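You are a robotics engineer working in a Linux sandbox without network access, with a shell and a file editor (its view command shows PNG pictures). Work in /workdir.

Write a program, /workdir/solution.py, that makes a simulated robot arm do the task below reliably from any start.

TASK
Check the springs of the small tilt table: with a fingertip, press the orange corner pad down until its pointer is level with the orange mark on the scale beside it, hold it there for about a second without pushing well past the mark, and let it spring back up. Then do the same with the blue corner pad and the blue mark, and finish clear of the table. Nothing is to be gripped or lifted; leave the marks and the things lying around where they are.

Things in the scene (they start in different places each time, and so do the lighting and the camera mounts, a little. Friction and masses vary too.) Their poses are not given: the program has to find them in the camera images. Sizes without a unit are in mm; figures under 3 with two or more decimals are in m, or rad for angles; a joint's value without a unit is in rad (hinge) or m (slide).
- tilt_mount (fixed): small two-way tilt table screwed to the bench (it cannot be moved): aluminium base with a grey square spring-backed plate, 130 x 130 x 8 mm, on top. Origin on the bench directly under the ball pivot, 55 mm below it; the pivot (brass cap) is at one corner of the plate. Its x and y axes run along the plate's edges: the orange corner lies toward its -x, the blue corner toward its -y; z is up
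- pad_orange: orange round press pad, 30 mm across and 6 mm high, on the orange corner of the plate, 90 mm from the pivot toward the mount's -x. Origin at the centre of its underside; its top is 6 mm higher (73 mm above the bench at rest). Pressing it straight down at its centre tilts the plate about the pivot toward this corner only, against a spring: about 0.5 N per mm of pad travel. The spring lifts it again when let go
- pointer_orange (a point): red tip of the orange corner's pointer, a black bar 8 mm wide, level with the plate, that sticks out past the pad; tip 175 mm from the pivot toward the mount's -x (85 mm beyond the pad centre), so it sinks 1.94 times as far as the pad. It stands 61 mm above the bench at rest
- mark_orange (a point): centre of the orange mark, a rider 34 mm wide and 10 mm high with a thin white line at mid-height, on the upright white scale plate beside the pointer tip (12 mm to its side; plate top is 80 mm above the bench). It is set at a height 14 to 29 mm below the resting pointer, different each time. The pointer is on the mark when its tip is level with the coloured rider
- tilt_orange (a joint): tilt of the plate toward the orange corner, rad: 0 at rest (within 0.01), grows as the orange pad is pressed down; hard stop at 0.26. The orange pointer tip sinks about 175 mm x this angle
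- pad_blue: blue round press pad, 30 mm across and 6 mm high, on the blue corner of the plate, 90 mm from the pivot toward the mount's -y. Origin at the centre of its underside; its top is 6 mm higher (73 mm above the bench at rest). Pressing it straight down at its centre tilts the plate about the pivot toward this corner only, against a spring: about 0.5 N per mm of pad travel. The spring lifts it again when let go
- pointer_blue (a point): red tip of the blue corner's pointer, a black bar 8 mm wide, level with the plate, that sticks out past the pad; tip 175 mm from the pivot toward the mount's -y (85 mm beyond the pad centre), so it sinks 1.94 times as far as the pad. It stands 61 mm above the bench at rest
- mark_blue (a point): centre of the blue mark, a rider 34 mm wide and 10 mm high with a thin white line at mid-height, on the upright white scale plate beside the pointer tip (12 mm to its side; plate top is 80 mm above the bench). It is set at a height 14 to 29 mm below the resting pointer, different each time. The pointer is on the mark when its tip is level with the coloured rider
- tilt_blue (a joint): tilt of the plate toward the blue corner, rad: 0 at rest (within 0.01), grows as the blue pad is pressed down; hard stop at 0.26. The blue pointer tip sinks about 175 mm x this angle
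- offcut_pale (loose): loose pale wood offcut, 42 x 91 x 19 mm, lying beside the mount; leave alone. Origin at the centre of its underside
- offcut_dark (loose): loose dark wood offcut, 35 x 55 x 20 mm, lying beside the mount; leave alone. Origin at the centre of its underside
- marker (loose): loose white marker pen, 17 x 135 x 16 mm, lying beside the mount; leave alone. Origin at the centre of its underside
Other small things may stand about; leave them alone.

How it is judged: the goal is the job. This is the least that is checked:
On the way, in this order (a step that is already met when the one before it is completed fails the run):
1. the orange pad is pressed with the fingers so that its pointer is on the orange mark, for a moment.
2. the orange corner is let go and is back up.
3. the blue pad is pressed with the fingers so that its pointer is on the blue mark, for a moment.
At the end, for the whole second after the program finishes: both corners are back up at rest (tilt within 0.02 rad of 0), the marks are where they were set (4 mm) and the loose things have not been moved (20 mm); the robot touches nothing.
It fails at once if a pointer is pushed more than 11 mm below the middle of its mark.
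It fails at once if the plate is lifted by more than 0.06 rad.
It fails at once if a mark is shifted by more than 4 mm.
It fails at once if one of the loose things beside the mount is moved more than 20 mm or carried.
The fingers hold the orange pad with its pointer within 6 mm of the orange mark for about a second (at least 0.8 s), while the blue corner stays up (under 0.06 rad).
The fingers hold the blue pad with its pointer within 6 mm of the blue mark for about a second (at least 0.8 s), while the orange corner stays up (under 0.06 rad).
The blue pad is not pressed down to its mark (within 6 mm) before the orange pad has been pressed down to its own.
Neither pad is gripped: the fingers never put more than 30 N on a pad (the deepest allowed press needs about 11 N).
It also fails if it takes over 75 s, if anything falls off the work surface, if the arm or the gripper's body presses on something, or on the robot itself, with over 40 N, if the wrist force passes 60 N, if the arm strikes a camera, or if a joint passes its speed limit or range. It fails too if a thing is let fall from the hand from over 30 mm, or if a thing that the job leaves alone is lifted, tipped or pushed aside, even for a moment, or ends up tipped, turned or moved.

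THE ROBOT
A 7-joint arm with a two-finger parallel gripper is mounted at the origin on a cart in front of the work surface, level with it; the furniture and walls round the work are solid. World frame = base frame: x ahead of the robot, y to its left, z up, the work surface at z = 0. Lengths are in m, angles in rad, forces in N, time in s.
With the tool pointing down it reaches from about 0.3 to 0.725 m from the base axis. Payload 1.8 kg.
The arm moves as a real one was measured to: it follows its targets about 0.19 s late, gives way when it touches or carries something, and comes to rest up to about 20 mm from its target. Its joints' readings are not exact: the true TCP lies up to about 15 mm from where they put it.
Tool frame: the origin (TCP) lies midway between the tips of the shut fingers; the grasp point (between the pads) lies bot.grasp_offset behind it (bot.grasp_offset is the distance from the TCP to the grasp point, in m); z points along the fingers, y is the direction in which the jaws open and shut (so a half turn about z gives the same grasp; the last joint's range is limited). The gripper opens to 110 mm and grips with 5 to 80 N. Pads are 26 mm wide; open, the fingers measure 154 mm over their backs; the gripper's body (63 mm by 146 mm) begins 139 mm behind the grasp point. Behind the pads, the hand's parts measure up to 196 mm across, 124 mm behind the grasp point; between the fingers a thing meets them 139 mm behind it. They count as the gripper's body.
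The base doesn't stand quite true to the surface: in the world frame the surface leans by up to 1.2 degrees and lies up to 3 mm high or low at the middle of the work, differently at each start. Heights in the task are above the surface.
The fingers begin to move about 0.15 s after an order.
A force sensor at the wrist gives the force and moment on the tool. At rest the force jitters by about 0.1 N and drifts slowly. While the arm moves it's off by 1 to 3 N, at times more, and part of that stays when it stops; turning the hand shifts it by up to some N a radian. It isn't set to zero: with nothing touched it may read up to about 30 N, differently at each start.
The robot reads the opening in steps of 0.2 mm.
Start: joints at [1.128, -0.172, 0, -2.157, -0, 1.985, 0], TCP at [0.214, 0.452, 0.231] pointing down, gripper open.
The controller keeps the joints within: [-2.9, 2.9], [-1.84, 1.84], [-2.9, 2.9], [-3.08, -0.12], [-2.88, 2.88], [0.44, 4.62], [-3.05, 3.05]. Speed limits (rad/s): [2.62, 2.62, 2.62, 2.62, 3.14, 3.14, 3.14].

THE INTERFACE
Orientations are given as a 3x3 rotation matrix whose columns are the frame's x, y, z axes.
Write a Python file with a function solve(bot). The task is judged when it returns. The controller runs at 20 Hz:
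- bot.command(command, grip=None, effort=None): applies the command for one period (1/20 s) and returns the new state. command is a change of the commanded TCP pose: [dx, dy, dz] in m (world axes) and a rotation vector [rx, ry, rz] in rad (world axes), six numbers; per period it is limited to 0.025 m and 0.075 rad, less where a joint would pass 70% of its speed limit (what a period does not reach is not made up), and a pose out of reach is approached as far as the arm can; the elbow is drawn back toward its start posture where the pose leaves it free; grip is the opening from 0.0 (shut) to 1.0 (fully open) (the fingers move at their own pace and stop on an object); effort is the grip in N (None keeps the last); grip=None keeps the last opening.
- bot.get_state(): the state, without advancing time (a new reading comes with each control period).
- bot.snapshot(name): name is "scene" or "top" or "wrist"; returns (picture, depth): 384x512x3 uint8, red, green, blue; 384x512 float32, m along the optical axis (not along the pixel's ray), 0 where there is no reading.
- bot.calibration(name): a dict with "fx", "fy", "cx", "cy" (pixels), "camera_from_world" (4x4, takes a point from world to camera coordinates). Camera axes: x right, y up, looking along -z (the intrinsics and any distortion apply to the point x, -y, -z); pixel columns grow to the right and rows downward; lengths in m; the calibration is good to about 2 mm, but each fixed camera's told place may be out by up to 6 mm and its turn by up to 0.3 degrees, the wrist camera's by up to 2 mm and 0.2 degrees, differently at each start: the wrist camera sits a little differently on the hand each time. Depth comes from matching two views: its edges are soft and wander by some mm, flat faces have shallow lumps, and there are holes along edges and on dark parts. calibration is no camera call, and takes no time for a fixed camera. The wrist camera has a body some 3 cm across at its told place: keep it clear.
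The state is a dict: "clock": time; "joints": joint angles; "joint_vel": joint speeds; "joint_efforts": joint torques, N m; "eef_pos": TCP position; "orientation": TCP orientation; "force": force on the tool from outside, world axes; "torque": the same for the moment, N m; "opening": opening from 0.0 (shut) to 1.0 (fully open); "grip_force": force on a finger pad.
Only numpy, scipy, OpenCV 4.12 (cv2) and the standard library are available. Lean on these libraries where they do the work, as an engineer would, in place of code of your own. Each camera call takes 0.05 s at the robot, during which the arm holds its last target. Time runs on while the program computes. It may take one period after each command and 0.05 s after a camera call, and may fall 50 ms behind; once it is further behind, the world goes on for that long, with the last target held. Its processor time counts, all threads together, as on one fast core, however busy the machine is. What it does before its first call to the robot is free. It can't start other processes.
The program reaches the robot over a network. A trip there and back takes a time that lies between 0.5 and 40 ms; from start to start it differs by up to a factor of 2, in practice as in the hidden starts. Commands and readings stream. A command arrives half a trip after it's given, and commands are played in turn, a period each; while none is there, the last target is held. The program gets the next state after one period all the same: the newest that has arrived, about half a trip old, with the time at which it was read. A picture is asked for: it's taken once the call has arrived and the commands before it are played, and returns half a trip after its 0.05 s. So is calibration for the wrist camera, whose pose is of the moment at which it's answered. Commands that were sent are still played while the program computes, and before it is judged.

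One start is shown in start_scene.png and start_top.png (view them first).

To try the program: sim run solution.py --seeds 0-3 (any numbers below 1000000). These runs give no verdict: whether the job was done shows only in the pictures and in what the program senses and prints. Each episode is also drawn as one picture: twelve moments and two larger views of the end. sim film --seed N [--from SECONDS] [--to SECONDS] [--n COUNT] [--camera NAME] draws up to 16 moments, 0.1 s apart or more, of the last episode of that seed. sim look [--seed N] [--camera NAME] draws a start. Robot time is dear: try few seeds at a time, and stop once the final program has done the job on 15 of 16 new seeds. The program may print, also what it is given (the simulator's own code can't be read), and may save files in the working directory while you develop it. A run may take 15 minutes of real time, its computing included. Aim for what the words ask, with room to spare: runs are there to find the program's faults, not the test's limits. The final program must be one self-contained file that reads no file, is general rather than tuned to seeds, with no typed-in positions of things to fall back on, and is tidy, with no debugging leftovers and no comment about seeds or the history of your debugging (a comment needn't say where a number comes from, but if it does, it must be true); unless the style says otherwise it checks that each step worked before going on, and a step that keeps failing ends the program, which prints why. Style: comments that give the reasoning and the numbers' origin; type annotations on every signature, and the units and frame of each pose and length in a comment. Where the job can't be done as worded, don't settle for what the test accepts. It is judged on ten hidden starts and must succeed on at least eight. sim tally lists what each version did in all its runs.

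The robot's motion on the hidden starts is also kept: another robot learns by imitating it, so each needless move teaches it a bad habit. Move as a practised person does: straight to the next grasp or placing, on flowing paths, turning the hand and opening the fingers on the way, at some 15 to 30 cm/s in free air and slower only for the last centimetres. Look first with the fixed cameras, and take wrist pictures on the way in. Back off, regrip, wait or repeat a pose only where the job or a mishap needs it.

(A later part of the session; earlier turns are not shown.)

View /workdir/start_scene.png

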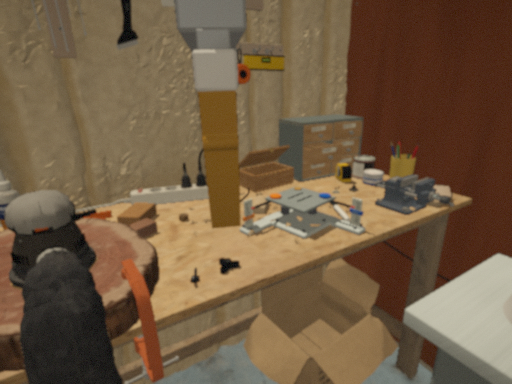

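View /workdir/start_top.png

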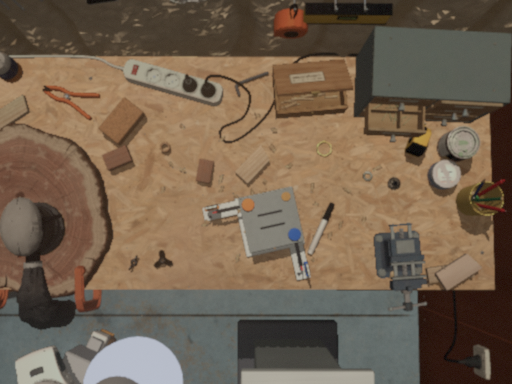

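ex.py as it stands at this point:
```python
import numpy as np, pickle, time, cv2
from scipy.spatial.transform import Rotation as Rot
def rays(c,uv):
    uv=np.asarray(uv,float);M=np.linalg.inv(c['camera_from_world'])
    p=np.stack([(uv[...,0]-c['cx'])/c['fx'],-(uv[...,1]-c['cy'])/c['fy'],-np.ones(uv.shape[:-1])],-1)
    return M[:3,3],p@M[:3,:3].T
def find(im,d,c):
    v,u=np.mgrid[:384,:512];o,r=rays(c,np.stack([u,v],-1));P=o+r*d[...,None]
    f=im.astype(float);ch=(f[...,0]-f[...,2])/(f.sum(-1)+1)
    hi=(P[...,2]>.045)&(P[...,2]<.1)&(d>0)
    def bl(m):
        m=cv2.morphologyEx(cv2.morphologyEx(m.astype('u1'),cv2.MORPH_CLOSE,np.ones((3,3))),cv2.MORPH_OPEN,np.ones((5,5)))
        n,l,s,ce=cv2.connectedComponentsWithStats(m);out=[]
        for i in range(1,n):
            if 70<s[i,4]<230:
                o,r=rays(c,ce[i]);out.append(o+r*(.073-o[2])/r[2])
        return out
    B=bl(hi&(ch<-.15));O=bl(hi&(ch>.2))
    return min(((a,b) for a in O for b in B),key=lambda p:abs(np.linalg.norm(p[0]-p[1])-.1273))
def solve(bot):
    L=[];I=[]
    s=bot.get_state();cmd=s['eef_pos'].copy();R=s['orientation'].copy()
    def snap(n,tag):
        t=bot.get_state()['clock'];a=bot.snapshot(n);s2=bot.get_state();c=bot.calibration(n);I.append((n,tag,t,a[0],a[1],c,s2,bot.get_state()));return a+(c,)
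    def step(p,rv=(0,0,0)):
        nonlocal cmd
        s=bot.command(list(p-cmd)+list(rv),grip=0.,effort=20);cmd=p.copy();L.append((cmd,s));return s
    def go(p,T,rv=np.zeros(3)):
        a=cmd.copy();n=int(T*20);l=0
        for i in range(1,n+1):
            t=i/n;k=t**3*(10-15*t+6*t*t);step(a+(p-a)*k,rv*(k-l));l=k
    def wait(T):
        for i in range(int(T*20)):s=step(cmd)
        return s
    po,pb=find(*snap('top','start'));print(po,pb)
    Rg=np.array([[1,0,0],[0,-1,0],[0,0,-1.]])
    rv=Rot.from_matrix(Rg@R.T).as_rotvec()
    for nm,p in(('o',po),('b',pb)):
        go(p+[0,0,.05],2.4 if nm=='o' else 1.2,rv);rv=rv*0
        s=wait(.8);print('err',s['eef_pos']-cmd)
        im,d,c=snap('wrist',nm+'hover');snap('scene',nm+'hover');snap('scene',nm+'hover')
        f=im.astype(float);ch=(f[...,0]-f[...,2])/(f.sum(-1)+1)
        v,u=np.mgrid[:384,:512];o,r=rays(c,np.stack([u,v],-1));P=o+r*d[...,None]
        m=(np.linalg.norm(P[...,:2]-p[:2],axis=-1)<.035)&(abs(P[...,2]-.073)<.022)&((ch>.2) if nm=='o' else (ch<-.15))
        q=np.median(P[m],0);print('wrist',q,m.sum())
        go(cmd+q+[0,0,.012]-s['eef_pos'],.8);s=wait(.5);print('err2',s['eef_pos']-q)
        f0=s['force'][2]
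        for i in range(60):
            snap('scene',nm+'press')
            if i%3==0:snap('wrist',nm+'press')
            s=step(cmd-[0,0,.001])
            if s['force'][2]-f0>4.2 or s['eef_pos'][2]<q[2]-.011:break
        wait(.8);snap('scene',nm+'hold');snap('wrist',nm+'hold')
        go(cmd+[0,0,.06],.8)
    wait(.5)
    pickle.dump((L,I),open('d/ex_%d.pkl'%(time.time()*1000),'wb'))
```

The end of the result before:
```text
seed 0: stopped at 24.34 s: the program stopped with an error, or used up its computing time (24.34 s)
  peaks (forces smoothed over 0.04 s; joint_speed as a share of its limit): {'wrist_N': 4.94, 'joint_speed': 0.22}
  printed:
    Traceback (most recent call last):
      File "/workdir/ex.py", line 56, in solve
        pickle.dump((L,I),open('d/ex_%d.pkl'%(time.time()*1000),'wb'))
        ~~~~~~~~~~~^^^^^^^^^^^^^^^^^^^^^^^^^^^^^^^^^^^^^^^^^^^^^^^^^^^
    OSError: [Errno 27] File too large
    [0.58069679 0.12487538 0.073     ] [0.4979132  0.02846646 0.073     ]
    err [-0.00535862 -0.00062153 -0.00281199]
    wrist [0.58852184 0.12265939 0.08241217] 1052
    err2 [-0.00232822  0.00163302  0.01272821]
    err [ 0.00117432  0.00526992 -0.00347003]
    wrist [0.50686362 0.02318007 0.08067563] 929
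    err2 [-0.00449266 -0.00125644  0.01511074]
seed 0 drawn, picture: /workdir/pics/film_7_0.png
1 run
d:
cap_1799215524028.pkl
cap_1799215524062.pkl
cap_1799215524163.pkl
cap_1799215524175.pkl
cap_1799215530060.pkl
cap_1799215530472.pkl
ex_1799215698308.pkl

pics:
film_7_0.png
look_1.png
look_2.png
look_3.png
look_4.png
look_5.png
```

```bash
cd /workdir; ls -la d/ex*; rm d/ex*; python3 - <<'E'
s=open('ex.py').read()
s=s.replace("""    pickle.dump((L,I),open('d/ex_%d.pkl'%(time.time()*1000),'wb'))""","""    I=[(n,tag,t,cv2.imencode('.png',a)[1],(b*1e4).astype('u2') if n!='scene' else None,c,s2,s3) for n,tag,t,a,b,c,s2,s3 in I]
    k=time.time()*1000
    for j in range(0,len(I),15): pickle.dump((L,I[j:j+15]),open('d/ex_%d_%03d.pkl'%(k,j),'wb'))""")
open('ex.py','w').write(s)
E
sim run ex.py --seeds 1; ls -la d
```

View /workdir/pics/film_7_0.png

```text
-rw-r--r-- 1 agent agent 67108864 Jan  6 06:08 d/ex_1799215698308.pkl
seed 1: ran (26.52 s, 0.72 s of it while the program computed)
  peaks (forces smoothed over 0.04 s; joint_speed as a share of its limit): {'wrist_N': 5.19, 'joint_speed': 0.19}
  printed:
    [0.55088977 0.09677353 0.073     ] [ 0.4825458 -0.0105882  0.073    ]
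    err [-0.00667787 -0.00192207 -0.00208566]
    wrist [0.56592504 0.08859253 0.08034648] 1079
    err2 [-0.00022282 -0.00081443  0.01215853]
    err [ 0.00124388  0.00510627 -0.00321214]
    wrist [ 0.49737856 -0.02097184  0.08109266] 1018
    err2 [-0.00661376 -0.00143755  0.0136752 ]
seed 1 drawn, picture: /workdir/pics/film_8_1.png
1 run
total 67748
drwxr-xr-x 2 agent agent    4096 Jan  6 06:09 .
drwxr-xr-x 4 agent agent    4096 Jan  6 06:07 ..
-rw-r--r-- 1 agent agent 4130616 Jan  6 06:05 cap_1799215524028.pkl
-rw-r--r-- 1 agent agent 4130616 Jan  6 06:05 cap_1799215524062.pkl
-rw-r--r-- 1 agent agent 4130616 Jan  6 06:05 cap_1799215524163.pkl
-rw-r--r-- 1 agent agent 4130616 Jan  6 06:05 cap_1799215524175.pkl
-rw-r--r-- 1 agent agent 4130616 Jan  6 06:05 cap_1799215530060.pkl
-rw-r--r-- 1 agent agent 4130616 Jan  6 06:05 cap_1799215530472.pkl
-rw-r--r-- 1 agent agent 6729102 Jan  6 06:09 ex_1799215774677_000.pkl
-rw-r--r-- 1 agent agent 6350433 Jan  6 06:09 ex_1799215774677_015.pkl
-rw-r--r-- 1 agent agent 6004979 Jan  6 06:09 ex_1799215774677_030.pkl
-rw-r--r-- 1 agent agent 6697611 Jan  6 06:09 ex_1799215774677_045.pkl
-rw-r--r-- 1 agent agent 6366276 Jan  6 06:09 ex_1799215774677_060.pkl
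-rw-r--r-- 1 agent agent 6362002 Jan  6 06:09 ex_1799215774677_075.pkl
-rw-r--r-- 1 agent agent 6041503 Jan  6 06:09 ex_1799215774677_090.pkl
```

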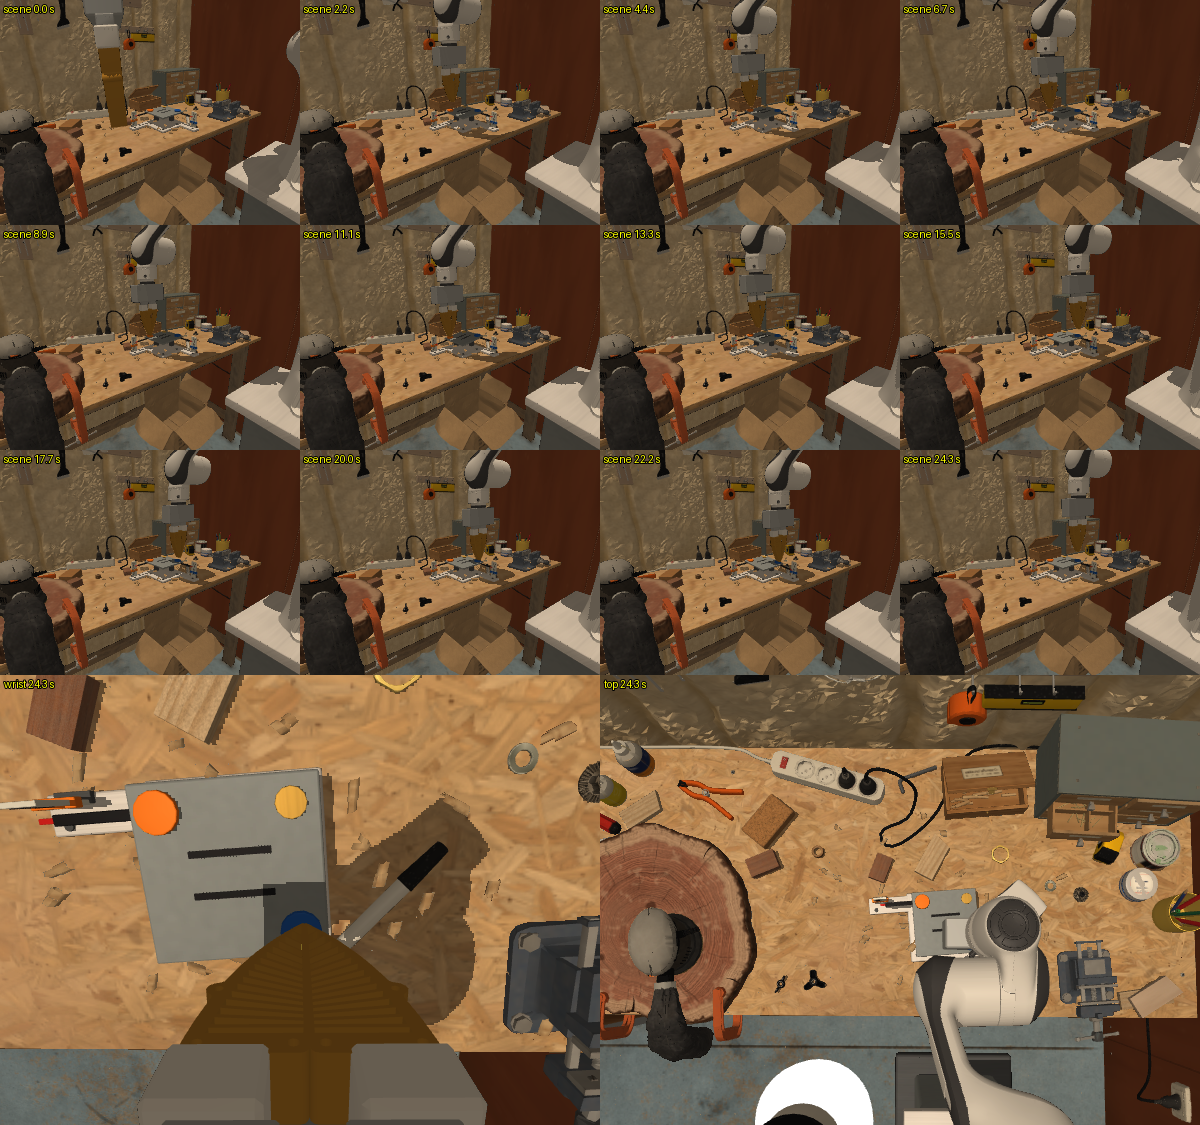

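```bash
cd /workdir; cat > v2.py <<'E'
import numpy as np,pickle,glob,cv2
np.set_printoptions(precision=1,suppress=True,linewidth=150)
I=[]
for f in sorted(glob.glob('d/ex_*')):
    L,i=pickle.load(open(f,'rb'));I+=i
for k,(c,s) in enumerate(L):
    if k%2==0 or 85<k<130: print('%.2f'%s['clock'],c*1e3,(s['eef_pos']-c)*1e3,s['force'])
dec=lambda r:cv2.imdecode(r[3],1)[...,::-1]
for r in I[:10]:print(r[0],r[2],r[6]['clock'],r[7]['clock'])
T=[]
for nm in 'ob':
    S=[r for r in I if r[0]=='scene' and r[1][0]==nm]
    for r in [S[0],S[-10],S[-5],S[-1]]:T.append(cv2.resize(dec(r)[170:240,250:390],None,fx=6,fy=6,interpolation=cv2.INTER_CUBIC))
cv2.imwrite('s.png',np.hstack([np.vstack(T[:4]),np.vstack(T[4:])]))
W=[dec(r) for r in I if r[0]=='wrist' and r[1][1:] in('hover','hold')]
cv2.imwrite('t.png',cv2.resize(np.vstack([np.hstack(W[:2]),np.hstack(W[2:])]),None,fx=1.6,fy=1.6))
E
python3 v2.py
```

View /workdir/s.png

View /workdir/t.png

```text
0.12 [214.1 451.4 228.3] [-0.  0.  0.] [ 1.  -5.6 -2.5]
0.22 [214.8 450.6 228. ] [-0.7  0.8  0.2] [ 0.9 -5.6 -2.4]
0.32 [217.3 448.  227.3] [-3.2  3.4  1. ] [ 0.9 -5.6 -2.5]
0.42 [222.4 442.7 225.7] [-8.1  8.6  2.6] [ 0.7 -5.2 -2.5]
0.52 [230.5 434.1 223.1] [-14.8  16.2   4.8] [-0.  -4.9 -2.1]
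0.62 [241.9 422.  219.6] [-22.7  24.7   6.6] [-0.1 -4.7 -2.3]
0.72 [256.7 406.5 214.9] [-30.4  33.4   7.9] [ 0.1 -4.8 -2.8]
0.82 [274.7 387.6 209.3] [-37.   42.3   8.9] [-0.1 -4.3 -2.7]
0.92 [295.5 365.7 202.8] [-42.7  50.5  10. ] [-0.3 -4.5 -2.7]
1.02 [318.6 341.4 195.6] [-47.3  57.   11.5] [ 0.3 -5.1 -2. ]
1.12 [343.4 315.2 187.8] [-50.4  61.4  13.2] [-0.2 -5.1 -2.6]
1.22 [369.3 287.9 179.7] [-52.6  63.8  14.7] [ 0.3 -4.9 -2.5]
1.32 [395.6 260.3 171.5] [-53.9  64.4  15.7] [ 1.  -4.9 -1.8]
1.42 [421.5 233.  163.4] [-55.1  62.9  17. ] [ 1.4 -5.3 -2.7]
1.52 [446.4 206.8 155.7] [-55.9  59.9  18.8] [ 0.6 -6.2 -2.2]
1.62 [469.5 182.5 148.4] [-55.3  55.7  19.5] [ 0.3 -4.3 -2.8]
1.72 [490.3 160.6 141.9] [-54.1  49.2  17.4] [ 0.1 -6.2 -2.8]
1.82 [508.2 141.7 136.3] [-51.4  40.9  14.5] [ 0.8 -5.3 -2.3]
1.92 [523.  126.1 131.7] [-46.7  32.5  12.1] [ 0.8 -6.  -2.1]
2.02 [534.5 114.1 128.1] [-40.6  25.3   9.9] [ 0.6 -6.  -2.9]
2.12 [542.6 105.5 125.6] [-33.4  18.3   7.5] [ 0.6 -5.8 -2.9]
2.22 [547.7 100.2 124. ] [-26.1  11.4   4.8] [ 1.4 -6.  -3.1]
2.32 [550.1  97.6 123.2] [-19.3   4.9   2.2] [ 1.4 -5.7 -2.4]
2.42 [550.9  96.8 123. ] [-13.4  -0.8  -0.1] [ 0.9 -6.2 -2.4]
2.52 [550.9  96.8 123. ] [-9.4 -4.4 -1.5] [ 0.6 -5.9 -2.4]
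2.62 [550.9  96.8 123. ] [-7.4 -5.4 -2. ] [ 0.8 -5.7 -2.4]
2.72 [550.9  96.8 123. ] [-6.8 -4.5 -2. ] [ 0.5 -5.6 -2.5]
2.82 [550.9  96.8 123. ] [-6.7 -3.2 -1.8] [ 0.3 -5.6 -2.3]
2.92 [550.9  96.8 123. ] [-6.7 -2.4 -1.8] [ 0.4 -5.5 -2.5]
3.02 [550.9  96.8 123. ] [-6.7 -2.1 -1.9] [ 0.4 -5.5 -2.6]
3.12 [550.9  96.8 123. ] [-6.7 -2.1 -2. ] [ 0.5 -5.6 -2.4]
3.22 [550.9  96.8 123. ] [-6.7 -2.  -2.1] [ 0.5 -5.5 -2.4]
3.60 [550.9  96.8 122.9] [-6.7 -1.5 -2.1] [ 0.5 -5.5 -2.6]
3.70 [551.9  96.5 121.6] [-7.7 -1.2 -0.8] [ 0.5 -5.6 -2.5]
3.80 [554.8  95.6 117.9] [-10.6  -0.2   2.9] [ 0.6 -5.4 -2.6]
3.90 [559.2  94.4 112. ] [-15.    0.9   8.4] [ 0.  -5.4 -2.2]
4.00 [564.3  92.9 105.4] [-18.6   1.5  13.3] [ 0.  -5.3 -2.2]
4.10 [568.7  91.6  99.6] [-19.8   1.1  15.3] [ 0.  -5.4 -2.2]
4.20 [571.5  90.8  95.8] [-18.4  -0.4  13.1] [ 0.3 -5.8 -2.2]
4.30 [572.6  90.5  94.5] [-15.2  -2.3   7.6] [ 0.8 -5.5 -2.6]
4.40 [572.6  90.5  94.4] [-11.8  -3.7   1.8] [ 0.6 -5.6 -2.3]
4.50 [572.6  90.5  94.4] [-9.7 -4.3 -1.9] [ 0.8 -5.5 -2.5]
4.60 [572.6  90.5  94.4] [-8.6 -4.  -3. ] [ 0.8 -5.6 -2.7]
4.70 [572.6  90.5  94.4] [-7.8 -3.4 -2.6] [ 0.5 -5.7 -2.6]
4.75 [572.6  90.5  94.4] [-7.4 -3.2 -2.3] [ 0.6 -5.3 -2.3]
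4.80 [572.6  90.5  94.4] [-7.1 -2.9 -2.1] [ 0.6 -5.3 -2.2]
4.85 [572.6  90.5  94.4] [-6.9 -2.7 -1.9] [ 0.7 -5.5 -2.3]
5.09 [572.6  90.5  93.4] [-6.8 -2.3 -1. ] [ 0.4 -5.7 -2.3]
5.22 [572.6  90.5  92.4] [-6.8 -2.3  0. ] [ 0.5 -5.6 -2.4]
5.36 [572.6  90.5  91.4] [-6.9 -2.1  1. ] [ 0.4 -5.5 -2.4]
5.61 [572.6  90.5  90.4] [-7.2 -2.   1.2] [ 0.4 -5.5 -2.4]
5.74 [572.6  90.5  89.4] [-7.2 -2.   1.7] [ 0.3 -5.5 -2.4]
5.88 [572.6  90.5  88.4] [-7.  -1.9  2. ] [ 0.3 -5.7 -2.4]
6.12 [572.6  90.5  87.4] [-6.7 -1.8  1.2] [ 0.5 -5.5 -2.5]
6.26 [572.6  90.5  86.4] [-6.7 -1.8  1.7] [ 0.3 -5.4 -2.4]
6.39 [572.6  90.5  85.4] [-6.5 -1.7  2.1] [ 0.2 -5.5 -2.2]
6.64 [572.6  90.5  84.4] [-6.2 -1.6  1.5] [ 0.5 -5.6 -2.4]
6.78 [572.6  90.5  83.4] [-6.1 -1.6  1.9] [ 0.5 -5.5 -2.3]
6.91 [572.6  90.5  82.4] [-6.  -1.5  2.3] [ 0.4 -5.6 -2.3]
7.16 [572.6  90.5  81.4] [-5.7 -1.4  1.6] [ 0.5 -5.5 -2.6]
7.29 [572.6  90.5  80.4] [-5.6 -1.4  2.1] [ 0.5 -5.8 -2.3]
7.42 [572.6  90.5  79.4] [-5.4 -1.3  2.5] [ 0.3 -5.7 -2.3]
7.67 [572.6  90.5  78.4] [-5.2 -1.2  1.8] [ 0.5 -5.8 -2.4]
7.80 [572.6  90.5  77.4] [-5.1 -1.2  2.2] [ 0.4 -5.6 -2. ]
7.93 [572.6  90.5  76.4] [-5.  -1.1  2.6] [ 0.5 -5.6 -2. ]
8.18 [572.6  90.5  75.4] [-4.9 -0.9  2.6] [ 0.5 -5.5 -1.7]
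8.32 [572.6  90.5  74.4] [-4.9 -0.8  3.4] [ 0.1 -5.7 -1.6]
8.45 [572.6  90.5  73.4] [-4.8 -0.8  4. ] [ 0.2 -5.5 -1.5]
8.70 [572.6  90.5  72.4] [-4.8 -0.6  3.9] [-0.2 -5.5 -1.1]
8.83 [572.6  90.5  71.4] [-4.8 -0.5  4.7] [-0.3 -5.6 -0.7]
8.97 [572.6  90.5  70.4] [-4.7 -0.5  5.3] [-0.3 -5.7 -0.6]
9.22 [572.6  90.5  69.4] [-4.7 -0.3  5.1] [-0.3 -5.6 -0.1]
9.35 [572.6  90.5  68.4] [-4.7 -0.3  5.9] [-0.5 -5.7 -0.1]
9.48 [572.6  90.5  67.4] [-4.6 -0.2  6.6] [-0.5 -5.5  0.1]
9.73 [572.6  90.5  66.4] [-4.6 -0.1  6.4] [-0.6 -5.5  0.6]
9.87 [572.6  90.5  65.4] [-4.5 -0.   7.2] [-0.7 -5.7  0.6]
10.00 [572.6  90.5  64.4] [-4.5  0.   7.8] [-0.8 -5.6  0.7]
10.25 [572.6  90.5  63.4] [-4.5  0.2  7.7] [-0.8 -5.7  1.1]
10.38 [572.6  90.5  62.4] [-4.4  0.2  8.5] [-0.9 -5.7  1.4]
10.52 [572.6  90.5  61.4] [-4.4  0.3  9.1] [-1.  -5.8  1.6]
10.77 [572.6  90.5  60.4] [-4.4  0.4  8.9] [-1.1 -5.7  1.8]
10.90 [572.6  90.5  59.4] [-4.3  0.4  9.7] [-1.1 -5.7  2.2]
10.95 [572.6  90.5  59.4] [-4.3  0.4  9.6] [-1.1 -5.5  2.1]
11.00 [572.6  90.5  59.4] [-4.3  0.4  9.5] [-1.2 -5.9  2.2]
11.05 [572.6  90.5  59.4] [-4.3  0.5  9.2] [-1.3 -5.6  2.3]
11.10 [572.6  90.5  59.4] [-4.3  0.5  9. ] [-1.2 -5.7  2.4]
11.15 [572.6  90.5  59.4] [-4.3  0.5  8.8] [-1.2 -5.7  2.1]
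11.20 [572.6  90.5  59.4] [-4.3  0.5  8.7] [-1.1 -5.8  2.4]
11.30 [572.6  90.5  59.4] [-4.3  0.5  8.6] [-1.3 -5.8  2.3]
11.40 [572.6  90.5  59.4] [-4.3  0.5  8.6] [-1.2 -5.9  2.5]
11.50 [572.6  90.5  59.4] [-4.3  0.5  8.6] [-1.2 -6.   2.4]
11.60 [572.6  90.5  59.4] [-4.3  0.5  8.6] [-1.2 -5.9  2.5]
11.70 [572.6  90.5  59.4] [-4.3  0.5  8.6] [-1.2 -6.2  2.4]
12.00 [572.6  90.5  60.4] [-4.3  0.5  7.6] [-1.1 -6.4  2.3]
12.10 [572.6  90.5  65.6] [-4.3  0.6  2.3] [-1.2 -6.2  2.3]
12.20 [572.6  90.5  75.9] [-4.3  0.6 -8. ] [-1.1 -6.2  2.2]
12.30 [572.6  90.5  89.4] [ -4.2   0.6 -21.2] [-1.3 -6.3  1.7]
12.40 [572.6  90.5 102.9] [ -2.7   1.  -31.6] [-1.1 -6.4 -0.4]
12.50 [572.6  90.5 113.2] [  0.5   2.1 -34.7] [ 0.1 -5.6 -2.7]
12.60 [572.6  90.5 118.5] [  3.1   3.4 -29.6] [ 0.5 -5.3 -2.6]
12.70 [572.6  90.5 119.4] [  4.6   4.4 -19.2] [ 0.4 -5.6 -1.4]
12.80 [572.1  90.  119.5] [  5.8   5.4 -10.2] [ 0.8 -5.6 -1.6]
12.90 [569.4  86.9 119.6] [ 8.4  8.5 -6. ] [ 0.9 -5.4 -1.9]
13.00 [563.3  80.  119.8] [14.2 14.9 -5.6] [ 0.7 -5.6 -2.5]
13.10 [553.7  69.3 120.2] [23.3 23.6 -6.3] [ 0.7 -4.8 -2.3]
13.20 [541.4  55.5 120.7] [33.4 32.3 -7.7] [ 1.2 -4.7 -2. ]
13.30 [527.6  40.  121.2] [40.4 38.6 -9.3] [ 1.6 -4.2 -2.5]
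13.40 [513.8  24.5 121.8] [43.2 41.3 -9.9] [ 1.1 -5.  -2.9]
13.50 [501.4  10.6 122.3] [41.8 39.2 -9.3] [ 0.5 -5.  -2.6]
13.60 [491.9  -0.1 122.6] [36.5 32.8 -7.7] [ 0.5 -6.1 -2.6]
13.70 [485.7  -7.  122.9] [28.  23.9 -5.9] [ 0.2 -6.4 -3.2]
13.80 [483.  -10.1 123. ] [18.2 14.9 -4.3] [ 0.3 -6.9 -2.5]
13.90 [482.5 -10.6 123. ] [ 9.6  8.1 -3.2] [ 0.2 -6.4 -2.4]
14.00 [482.5 -10.6 123. ] [ 4.1  5.2 -2.6] [ 0.2 -6.2 -2.3]
14.10 [482.5 -10.6 123. ] [ 1.8  5.1 -2.6] [ 0.1 -5.1 -2.3]
14.20 [482.5 -10.6 123. ] [ 1.2  5.1 -2.9] [ 0.7 -5.5 -2.4]
14.30 [482.5 -10.6 123. ] [ 1.1  5.1 -3.2] [ 0.7 -5.6 -2.5]
14.40 [482.5 -10.6 123. ] [ 1.2  5.1 -3.2] [ 0.6 -5.5 -2.4]
14.50 [482.5 -10.6 123. ] [ 1.2  5.2 -3.2] [ 0.5 -5.4 -2.6]
14.60 [482.5 -10.6 123. ] [ 1.2  5.1 -3.2] [ 0.6 -5.5 -2.5]
14.70 [482.5 -10.6 123. ] [ 1.2  5.1 -3.2] [ 0.8 -5.4 -2.4]
15.07 [482.8 -10.8 122.6] [ 1.   5.2 -2.8] [ 0.6 -5.3 -2.5]
15.18 [484.  -12.2 120.2] [-0.1  6.5 -0.4] [ 0.6 -5.4 -2.4]
15.28 [486.3 -14.9 115.7] [-2.3  8.9  4.1] [ 0.4 -5.1 -2.5]
15.38 [489.3 -18.3 109.7] [-4.9 11.4  9.5] [ 0.9 -5.6 -2.4]
15.47 [492.4 -21.8 103.7] [-7.3 12.6 14. ] [ 0.3 -5.5 -1.9]
15.57 [494.7 -24.5  99.1] [-8.1 11.9 15.3] [-0.  -5.4 -2.1]
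15.68 [495.9 -25.8  96.7] [-7.4  9.4 12.3] [ 0.2 -5.4 -2.3]
15.78 [496.1 -26.1  96.3] [-6.2  6.3  6.6] [ 0.7 -5.6 -3.2]
15.88 [496.1 -26.1  96.3] [-5.7  4.1  1.6] [ 0.5 -5.9 -2.8]
15.97 [496.1 -26.1  96.3] [-5.6  3.2 -1.1] [ 0.6 -5.8 -2.7]
16.07 [496.1 -26.1  96.3] [-5.6  3.2 -1.6] [ 0.3 -5.7 -2.3]
16.18 [496.1 -26.1  96.3] [-5.4  3.5 -1.5] [ 0.4 -5.7 -2.3]
16.27 [496.1 -26.1  96.3] [-5.4  3.7 -1.5] [ 0.4 -5.6 -2.3]
16.66 [496.1 -26.1  94.3] [-5.3  3.6  0.5] [ 0.4 -5.5 -2.4]
17.04 [496.1 -26.1  92.3] [-4.7  3.5  2.3] [ 0.3 -5.8 -2.4]
17.31 [496.1 -26.1  90.3] [-4.4  3.4  3.2] [ 0.5 -5.5 -2.5]
17.69 [496.1 -26.1  88.3] [-4.   3.3  2.9] [ 0.6 -5.3 -2.5]
18.07 [496.1 -26.1  86.3] [-3.5  3.1  2.7] [ 0.6 -5.3 -2.2]
18.34 [496.1 -26.1  84.3] [-3.2  3.1  3.6] [ 0.7 -5.5 -2.2]
18.72 [496.1 -26.1  82.3] [-2.8  3.   3.4] [ 0.6 -5.6 -2.4]
19.10 [496.1 -26.1  80.3] [-2.3  2.8  3.1] [ 0.6 -5.5 -2.4]
19.37 [496.1 -26.1  78.3] [-2.1  2.8  3.9] [ 0.6 -5.8 -2.4]
19.74 [496.1 -26.1  76.3] [-2.1  2.7  3.6] [ 0.3 -5.8 -2.1]
20.12 [496.1 -26.1  74.3] [-2.4  2.6  4. ] [-0.  -5.6 -1.5]
20.39 [496.1 -26.1  72.3] [-2.4  2.6  5.4] [ 0.1 -5.6 -0.9]
20.77 [496.1 -26.1  70.3] [-2.6  2.5  6.1] [-0.2 -5.7 -0.3]
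21.15 [496.1 -26.1  68.3] [-2.8  2.5  6.5] [-0.4 -5.7  0. ]
21.42 [496.1 -26.1  66.3] [-2.9  2.4  7.9] [-0.5 -5.6  0.8]
21.80 [496.1 -26.1  64.3] [-3.   2.4  8.6] [-0.8 -5.6  1.5]
22.18 [496.1 -26.1  62.3] [-3.2  2.3  9. ] [-1.1 -5.4  2.1]
22.28 [496.1 -26.1  62.3] [-3.2  2.3  8.9] [-1.1 -5.7  2.2]
22.38 [496.1 -26.1  62.3] [-3.2  2.3  8.6] [-1.2 -5.8  2.3]
22.48 [496.1 -26.1  62.3] [-3.2  2.3  8.4] [-1.  -5.6  2.3]
22.58 [496.1 -26.1  62.3] [-3.2  2.3  8.4] [-1.2 -5.7  2.3]
22.68 [496.1 -26.1  62.3] [-3.2  2.3  8.4] [-1.1 -5.6  2.4]
22.78 [496.1 -26.1  62.3] [-3.2  2.3  8.4] [-1.3 -5.6  2.4]
22.88 [496.1 -26.1  62.3] [-3.2  2.3  8.4] [-1.2 -5.5  2.4]
22.98 [496.1 -26.1  62.3] [-3.2  2.3  8.4] [-1.2 -5.7  2.3]
23.28 [496.1 -26.1  63.3] [-3.2  2.3  7.4] [-1.3 -5.4  2.4]
23.38 [496.1 -26.1  68.5] [-3.2  2.3  2.1] [-1.1 -5.5  2.5]
23.48 [496.1 -26.1  78.8] [-3.2  2.3 -8.2] [-1.2 -5.6  2.5]
23.58 [496.1 -26.1  92.3] [ -3.1   2.3 -21.4] [-1.8 -5.5  1.7]
23.68 [496.1 -26.1 105.8] [ -2.2   2.3 -32.1] [-1.8 -5.4 -0.8]
23.78 [496.1 -26.1 116.1] [ -0.2   2.6 -35.5] [ 0.5 -5.7 -3.1]
23.88 [496.1 -26.1 121.3] [  2.6   2.9 -30. ] [ 0.6 -5.1 -3.1]
23.98 [496.1 -26.1 122.3] [  4.6   3.1 -19.2] [ 1.  -4.9 -1.9]
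24.08 [496.1 -26.1 122.3] [  5.6   3.1 -10.1] [ 0.6 -5.6 -1.8]
24.18 [496.1 -26.1 122.3] [ 5.6  3.1 -5.7] [ 0.3 -5.5 -1.6]
24.28 [496.1 -26.1 122.3] [ 5.2  3.1 -5. ] [ 0.7 -5.6 -2.7]
24.38 [496.1 -26.1 122.3] [ 4.9  3.1 -5.1] [ 0.4 -5.5 -2.7]
24.48 [496.1 -26.1 122.3] [ 4.8  3.1 -5.1] [ 0.6 -5.4 -2.7]
top 0.0 0.0667 0.0667
wrist 3.2667 3.35 3.3833
scene 3.3833 3.4667 3.4667
scene 3.4667 3.55 3.55
scene 4.85 4.9333 4.9333
wrist 4.9333 5.0083 5.0417
scene 5.0917 5.175 5.175
scene 5.225 5.3083 5.3083
scene 5.3583 5.4417 5.4417
wrist 5.4417 5.525 5.5583
```

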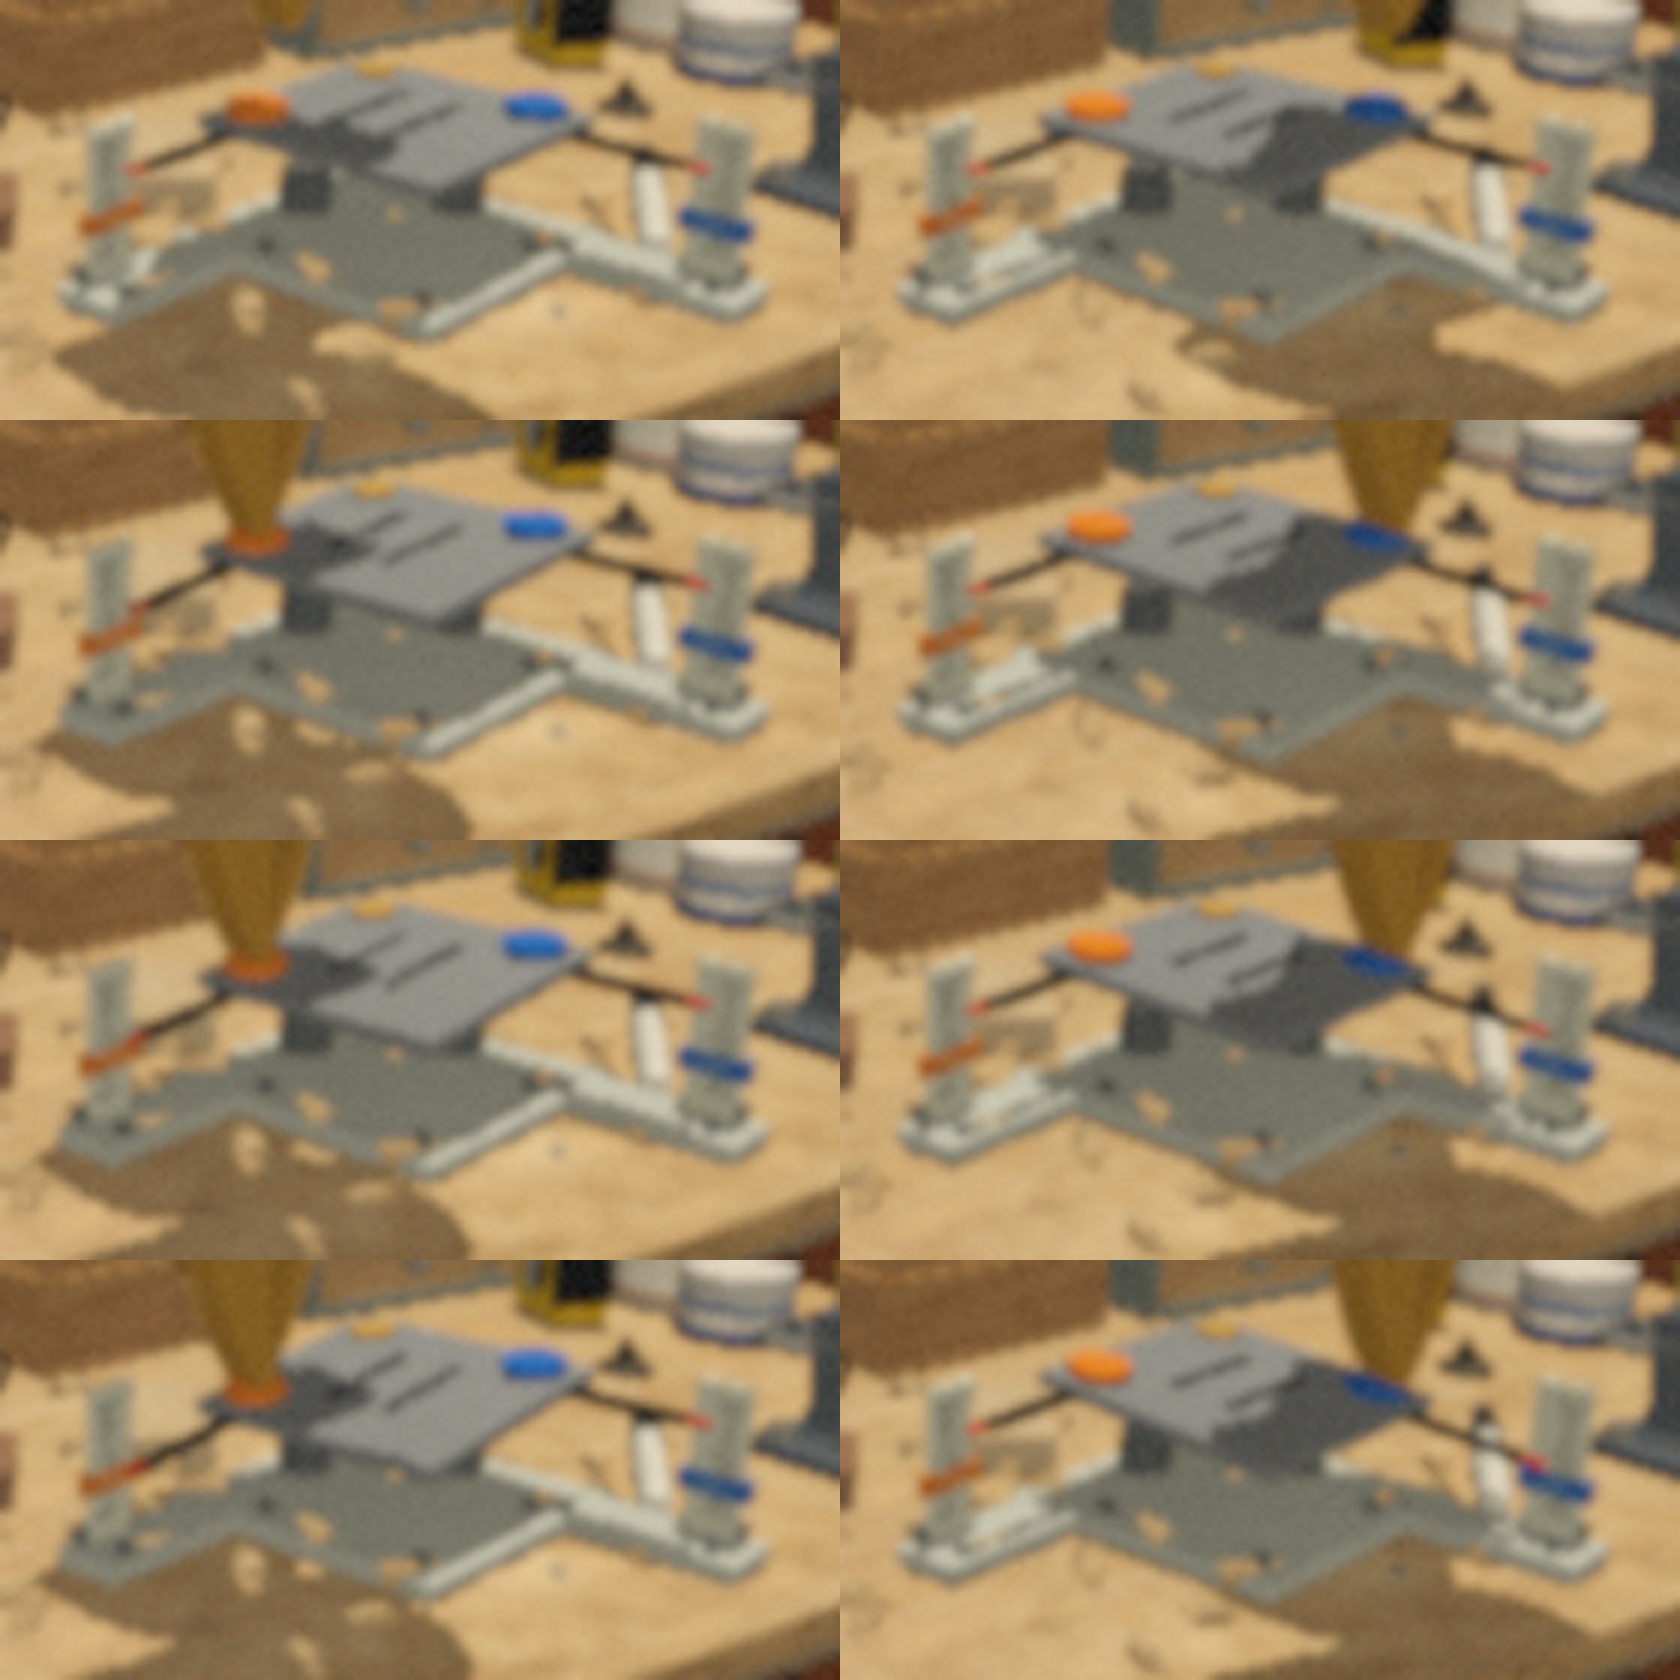

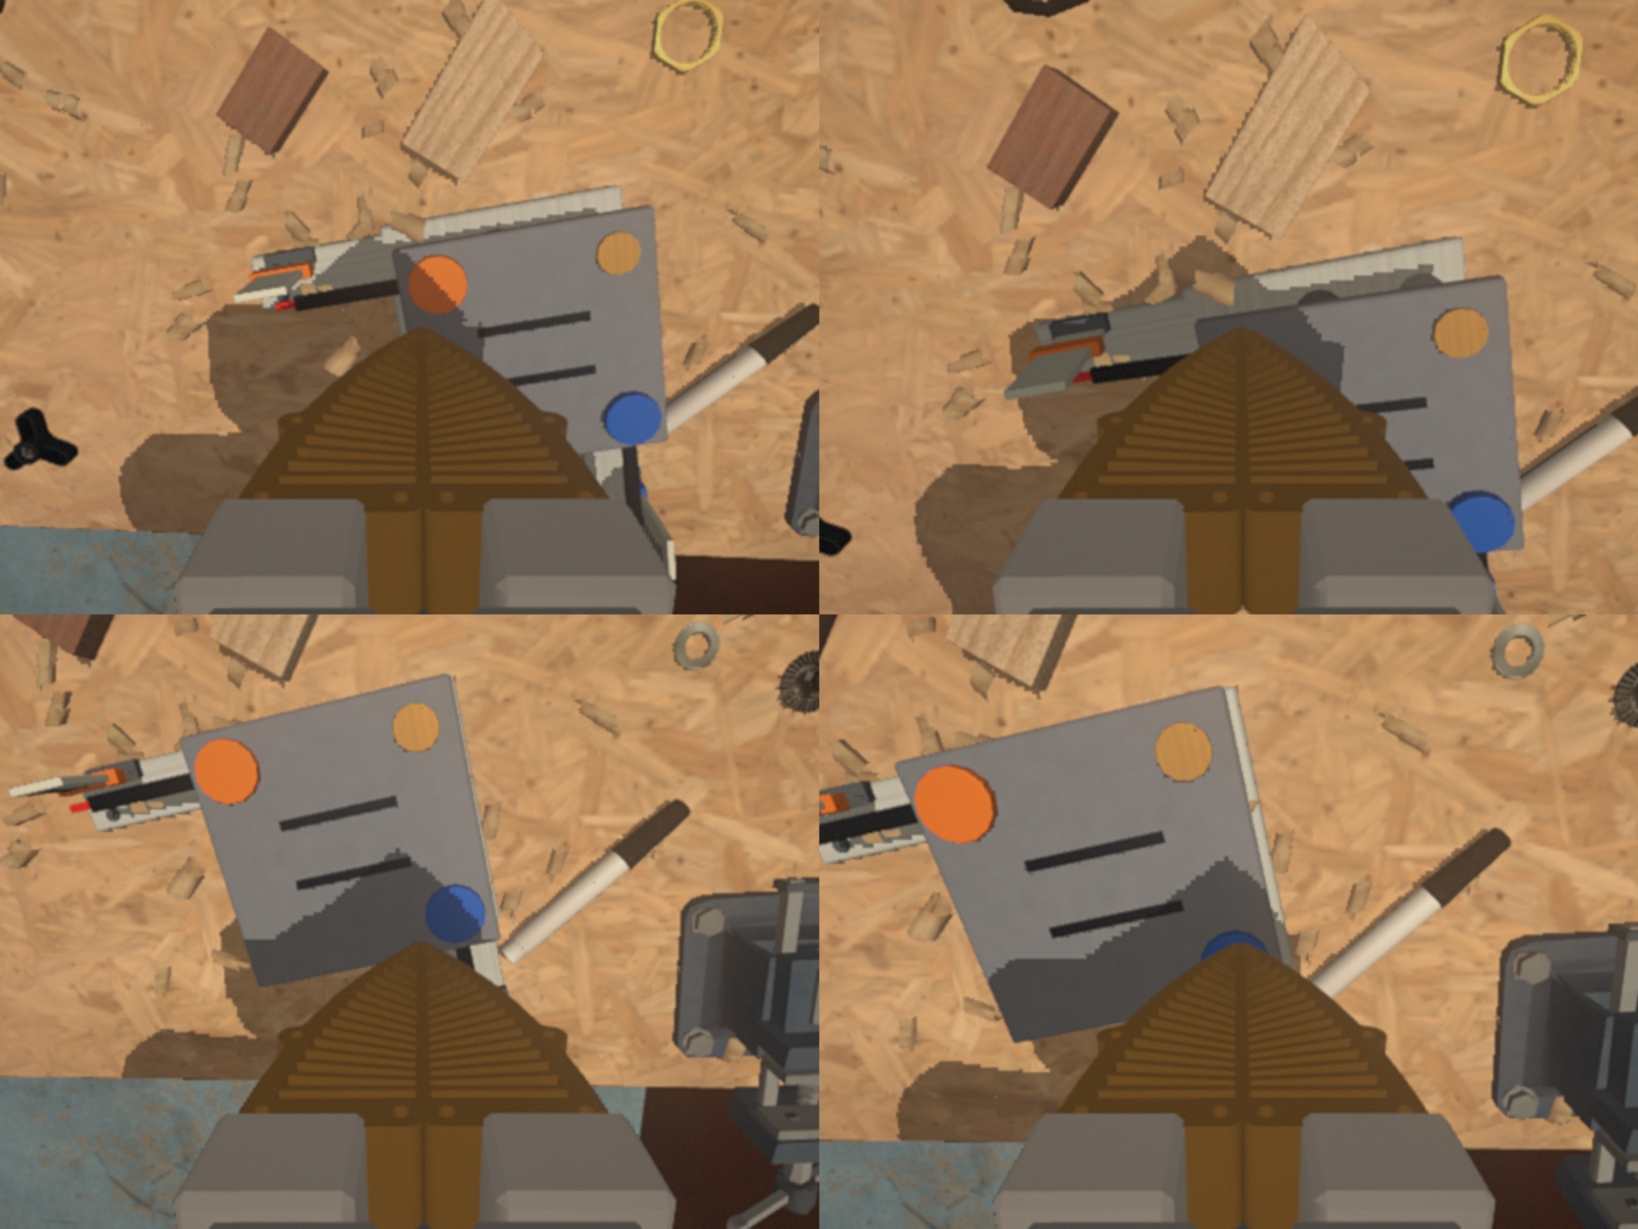

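```bash
cd /workdir; cat > v3.py <<'E'
import numpy as np,pickle,glob,cv2
from ex import rays
np.set_printoptions(precision=4,suppress=True,linewidth=150)
I=[]
for f in sorted(glob.glob('d/ex_*')):
    L,i=pickle.load(open(f,'rb'));I+=i
dec=lambda r:cv2.imdecode(r[3],1)
def proj(c,P):
    M=c['camera_from_world'];q=P@M[:3,:3].T+M[:3,3]
    return np.stack([c['cx']+c['fx']*q[...,0]/-q[...,2],c['cy']-c['fy']*q[...,1]/-q[...,2]],-1)
T=[]
for tag in('ohover','bhover'):
    r=[r for r in I if r[0]=='wrist' and r[1]==tag][0];im=dec(r);c=r[5]
    f=im.astype(float);ch=(f[...,0]-f[...,2])/(f.sum(-1)+1);d=r[4]/1e4
    out=[]
    for m in(ch>.36,ch<-.15):
        n,l,s,ce=cv2.connectedComponentsWithStats(cv2.morphologyEx(m.astype('u1'),cv2.MORPH_OPEN,np.ones((5,5))))
        i=[i for i in range(1,n) if 800<s[i,4]<1500][0];o,ra=rays(c,ce[i]);out.append(o+ra*np.median(d[l==i]))
    print(out,np.linalg.norm(out[0]-out[1]))
    a,b=out;u=(a-b)/np.linalg.norm(a-b);u[2]=0;w=np.cross(u,[0,0,1]);piv=(a+b)/2+w*.0636
    ex=(a-piv)/.09;ey=(piv-b)/.09;ex[2]=ey[2]=0
    for h in(.061,.08):
        R,Lt=np.meshgrid(np.arange(.07,.21,.0002),np.arange(.03,-.02,-.0002))
        P=piv+R[...,None]*ex+Lt[...,None]*ey+[0,0,h-.073]
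        uv=proj(c,P).astype('f4');t=cv2.remap(im,uv[...,0],uv[...,1],cv2.INTER_CUBIC)
        for x in(.09,.165,.175,.185):cv2.line(t,(int((x-.07)/.0002),0),(int((x-.07)/.0002),250),(0,255,0))
        for y in(0,.012):cv2.line(t,(0,int((.03-y)/.0002)),(700,int((.03-y)/.0002)),(0,255,0))
        T.append(t)
cv2.imwrite('t.png',np.hstack([np.vstack(T[:2]),np.vstack(T[2:])])[...,::-1])
S=[r for r in I if r[0]=='scene' and r[1][0]=='o'];B=[r for r in I if r[0]=='scene' and r[1][0]=='b']
T=[]
for r,x in((S[0],258),(S[-5],258),(S[-1],258),(B[0],348),(B[-1],348)):
    f=dec(r)[185:220,x:x+32].astype(float);R,G,Bl=f.transpose(2,0,1)
    g=np.clip(np.minimum(R-G,R-2*G+Bl)*2+60,0,255)
    T.append(cv2.resize(np.vstack([f,np.dstack([g]*3)]).astype('u1'),None,fx=10,fy=10,interpolation=0))
cv2.imwrite('s.png',np.hstack(T)[...,::-1])
E
python3 v3.py
```

View /workdir/t.png

View /workdir/s.png

```text
[array([0.566 , 0.0885, 0.0805]), array([ 0.4957, -0.0161,  0.0805])] 0.12599932163383482
[array([0.5674, 0.0835, 0.0803]), array([ 0.4974, -0.021 ,  0.0813])] 0.12577413054145808
```

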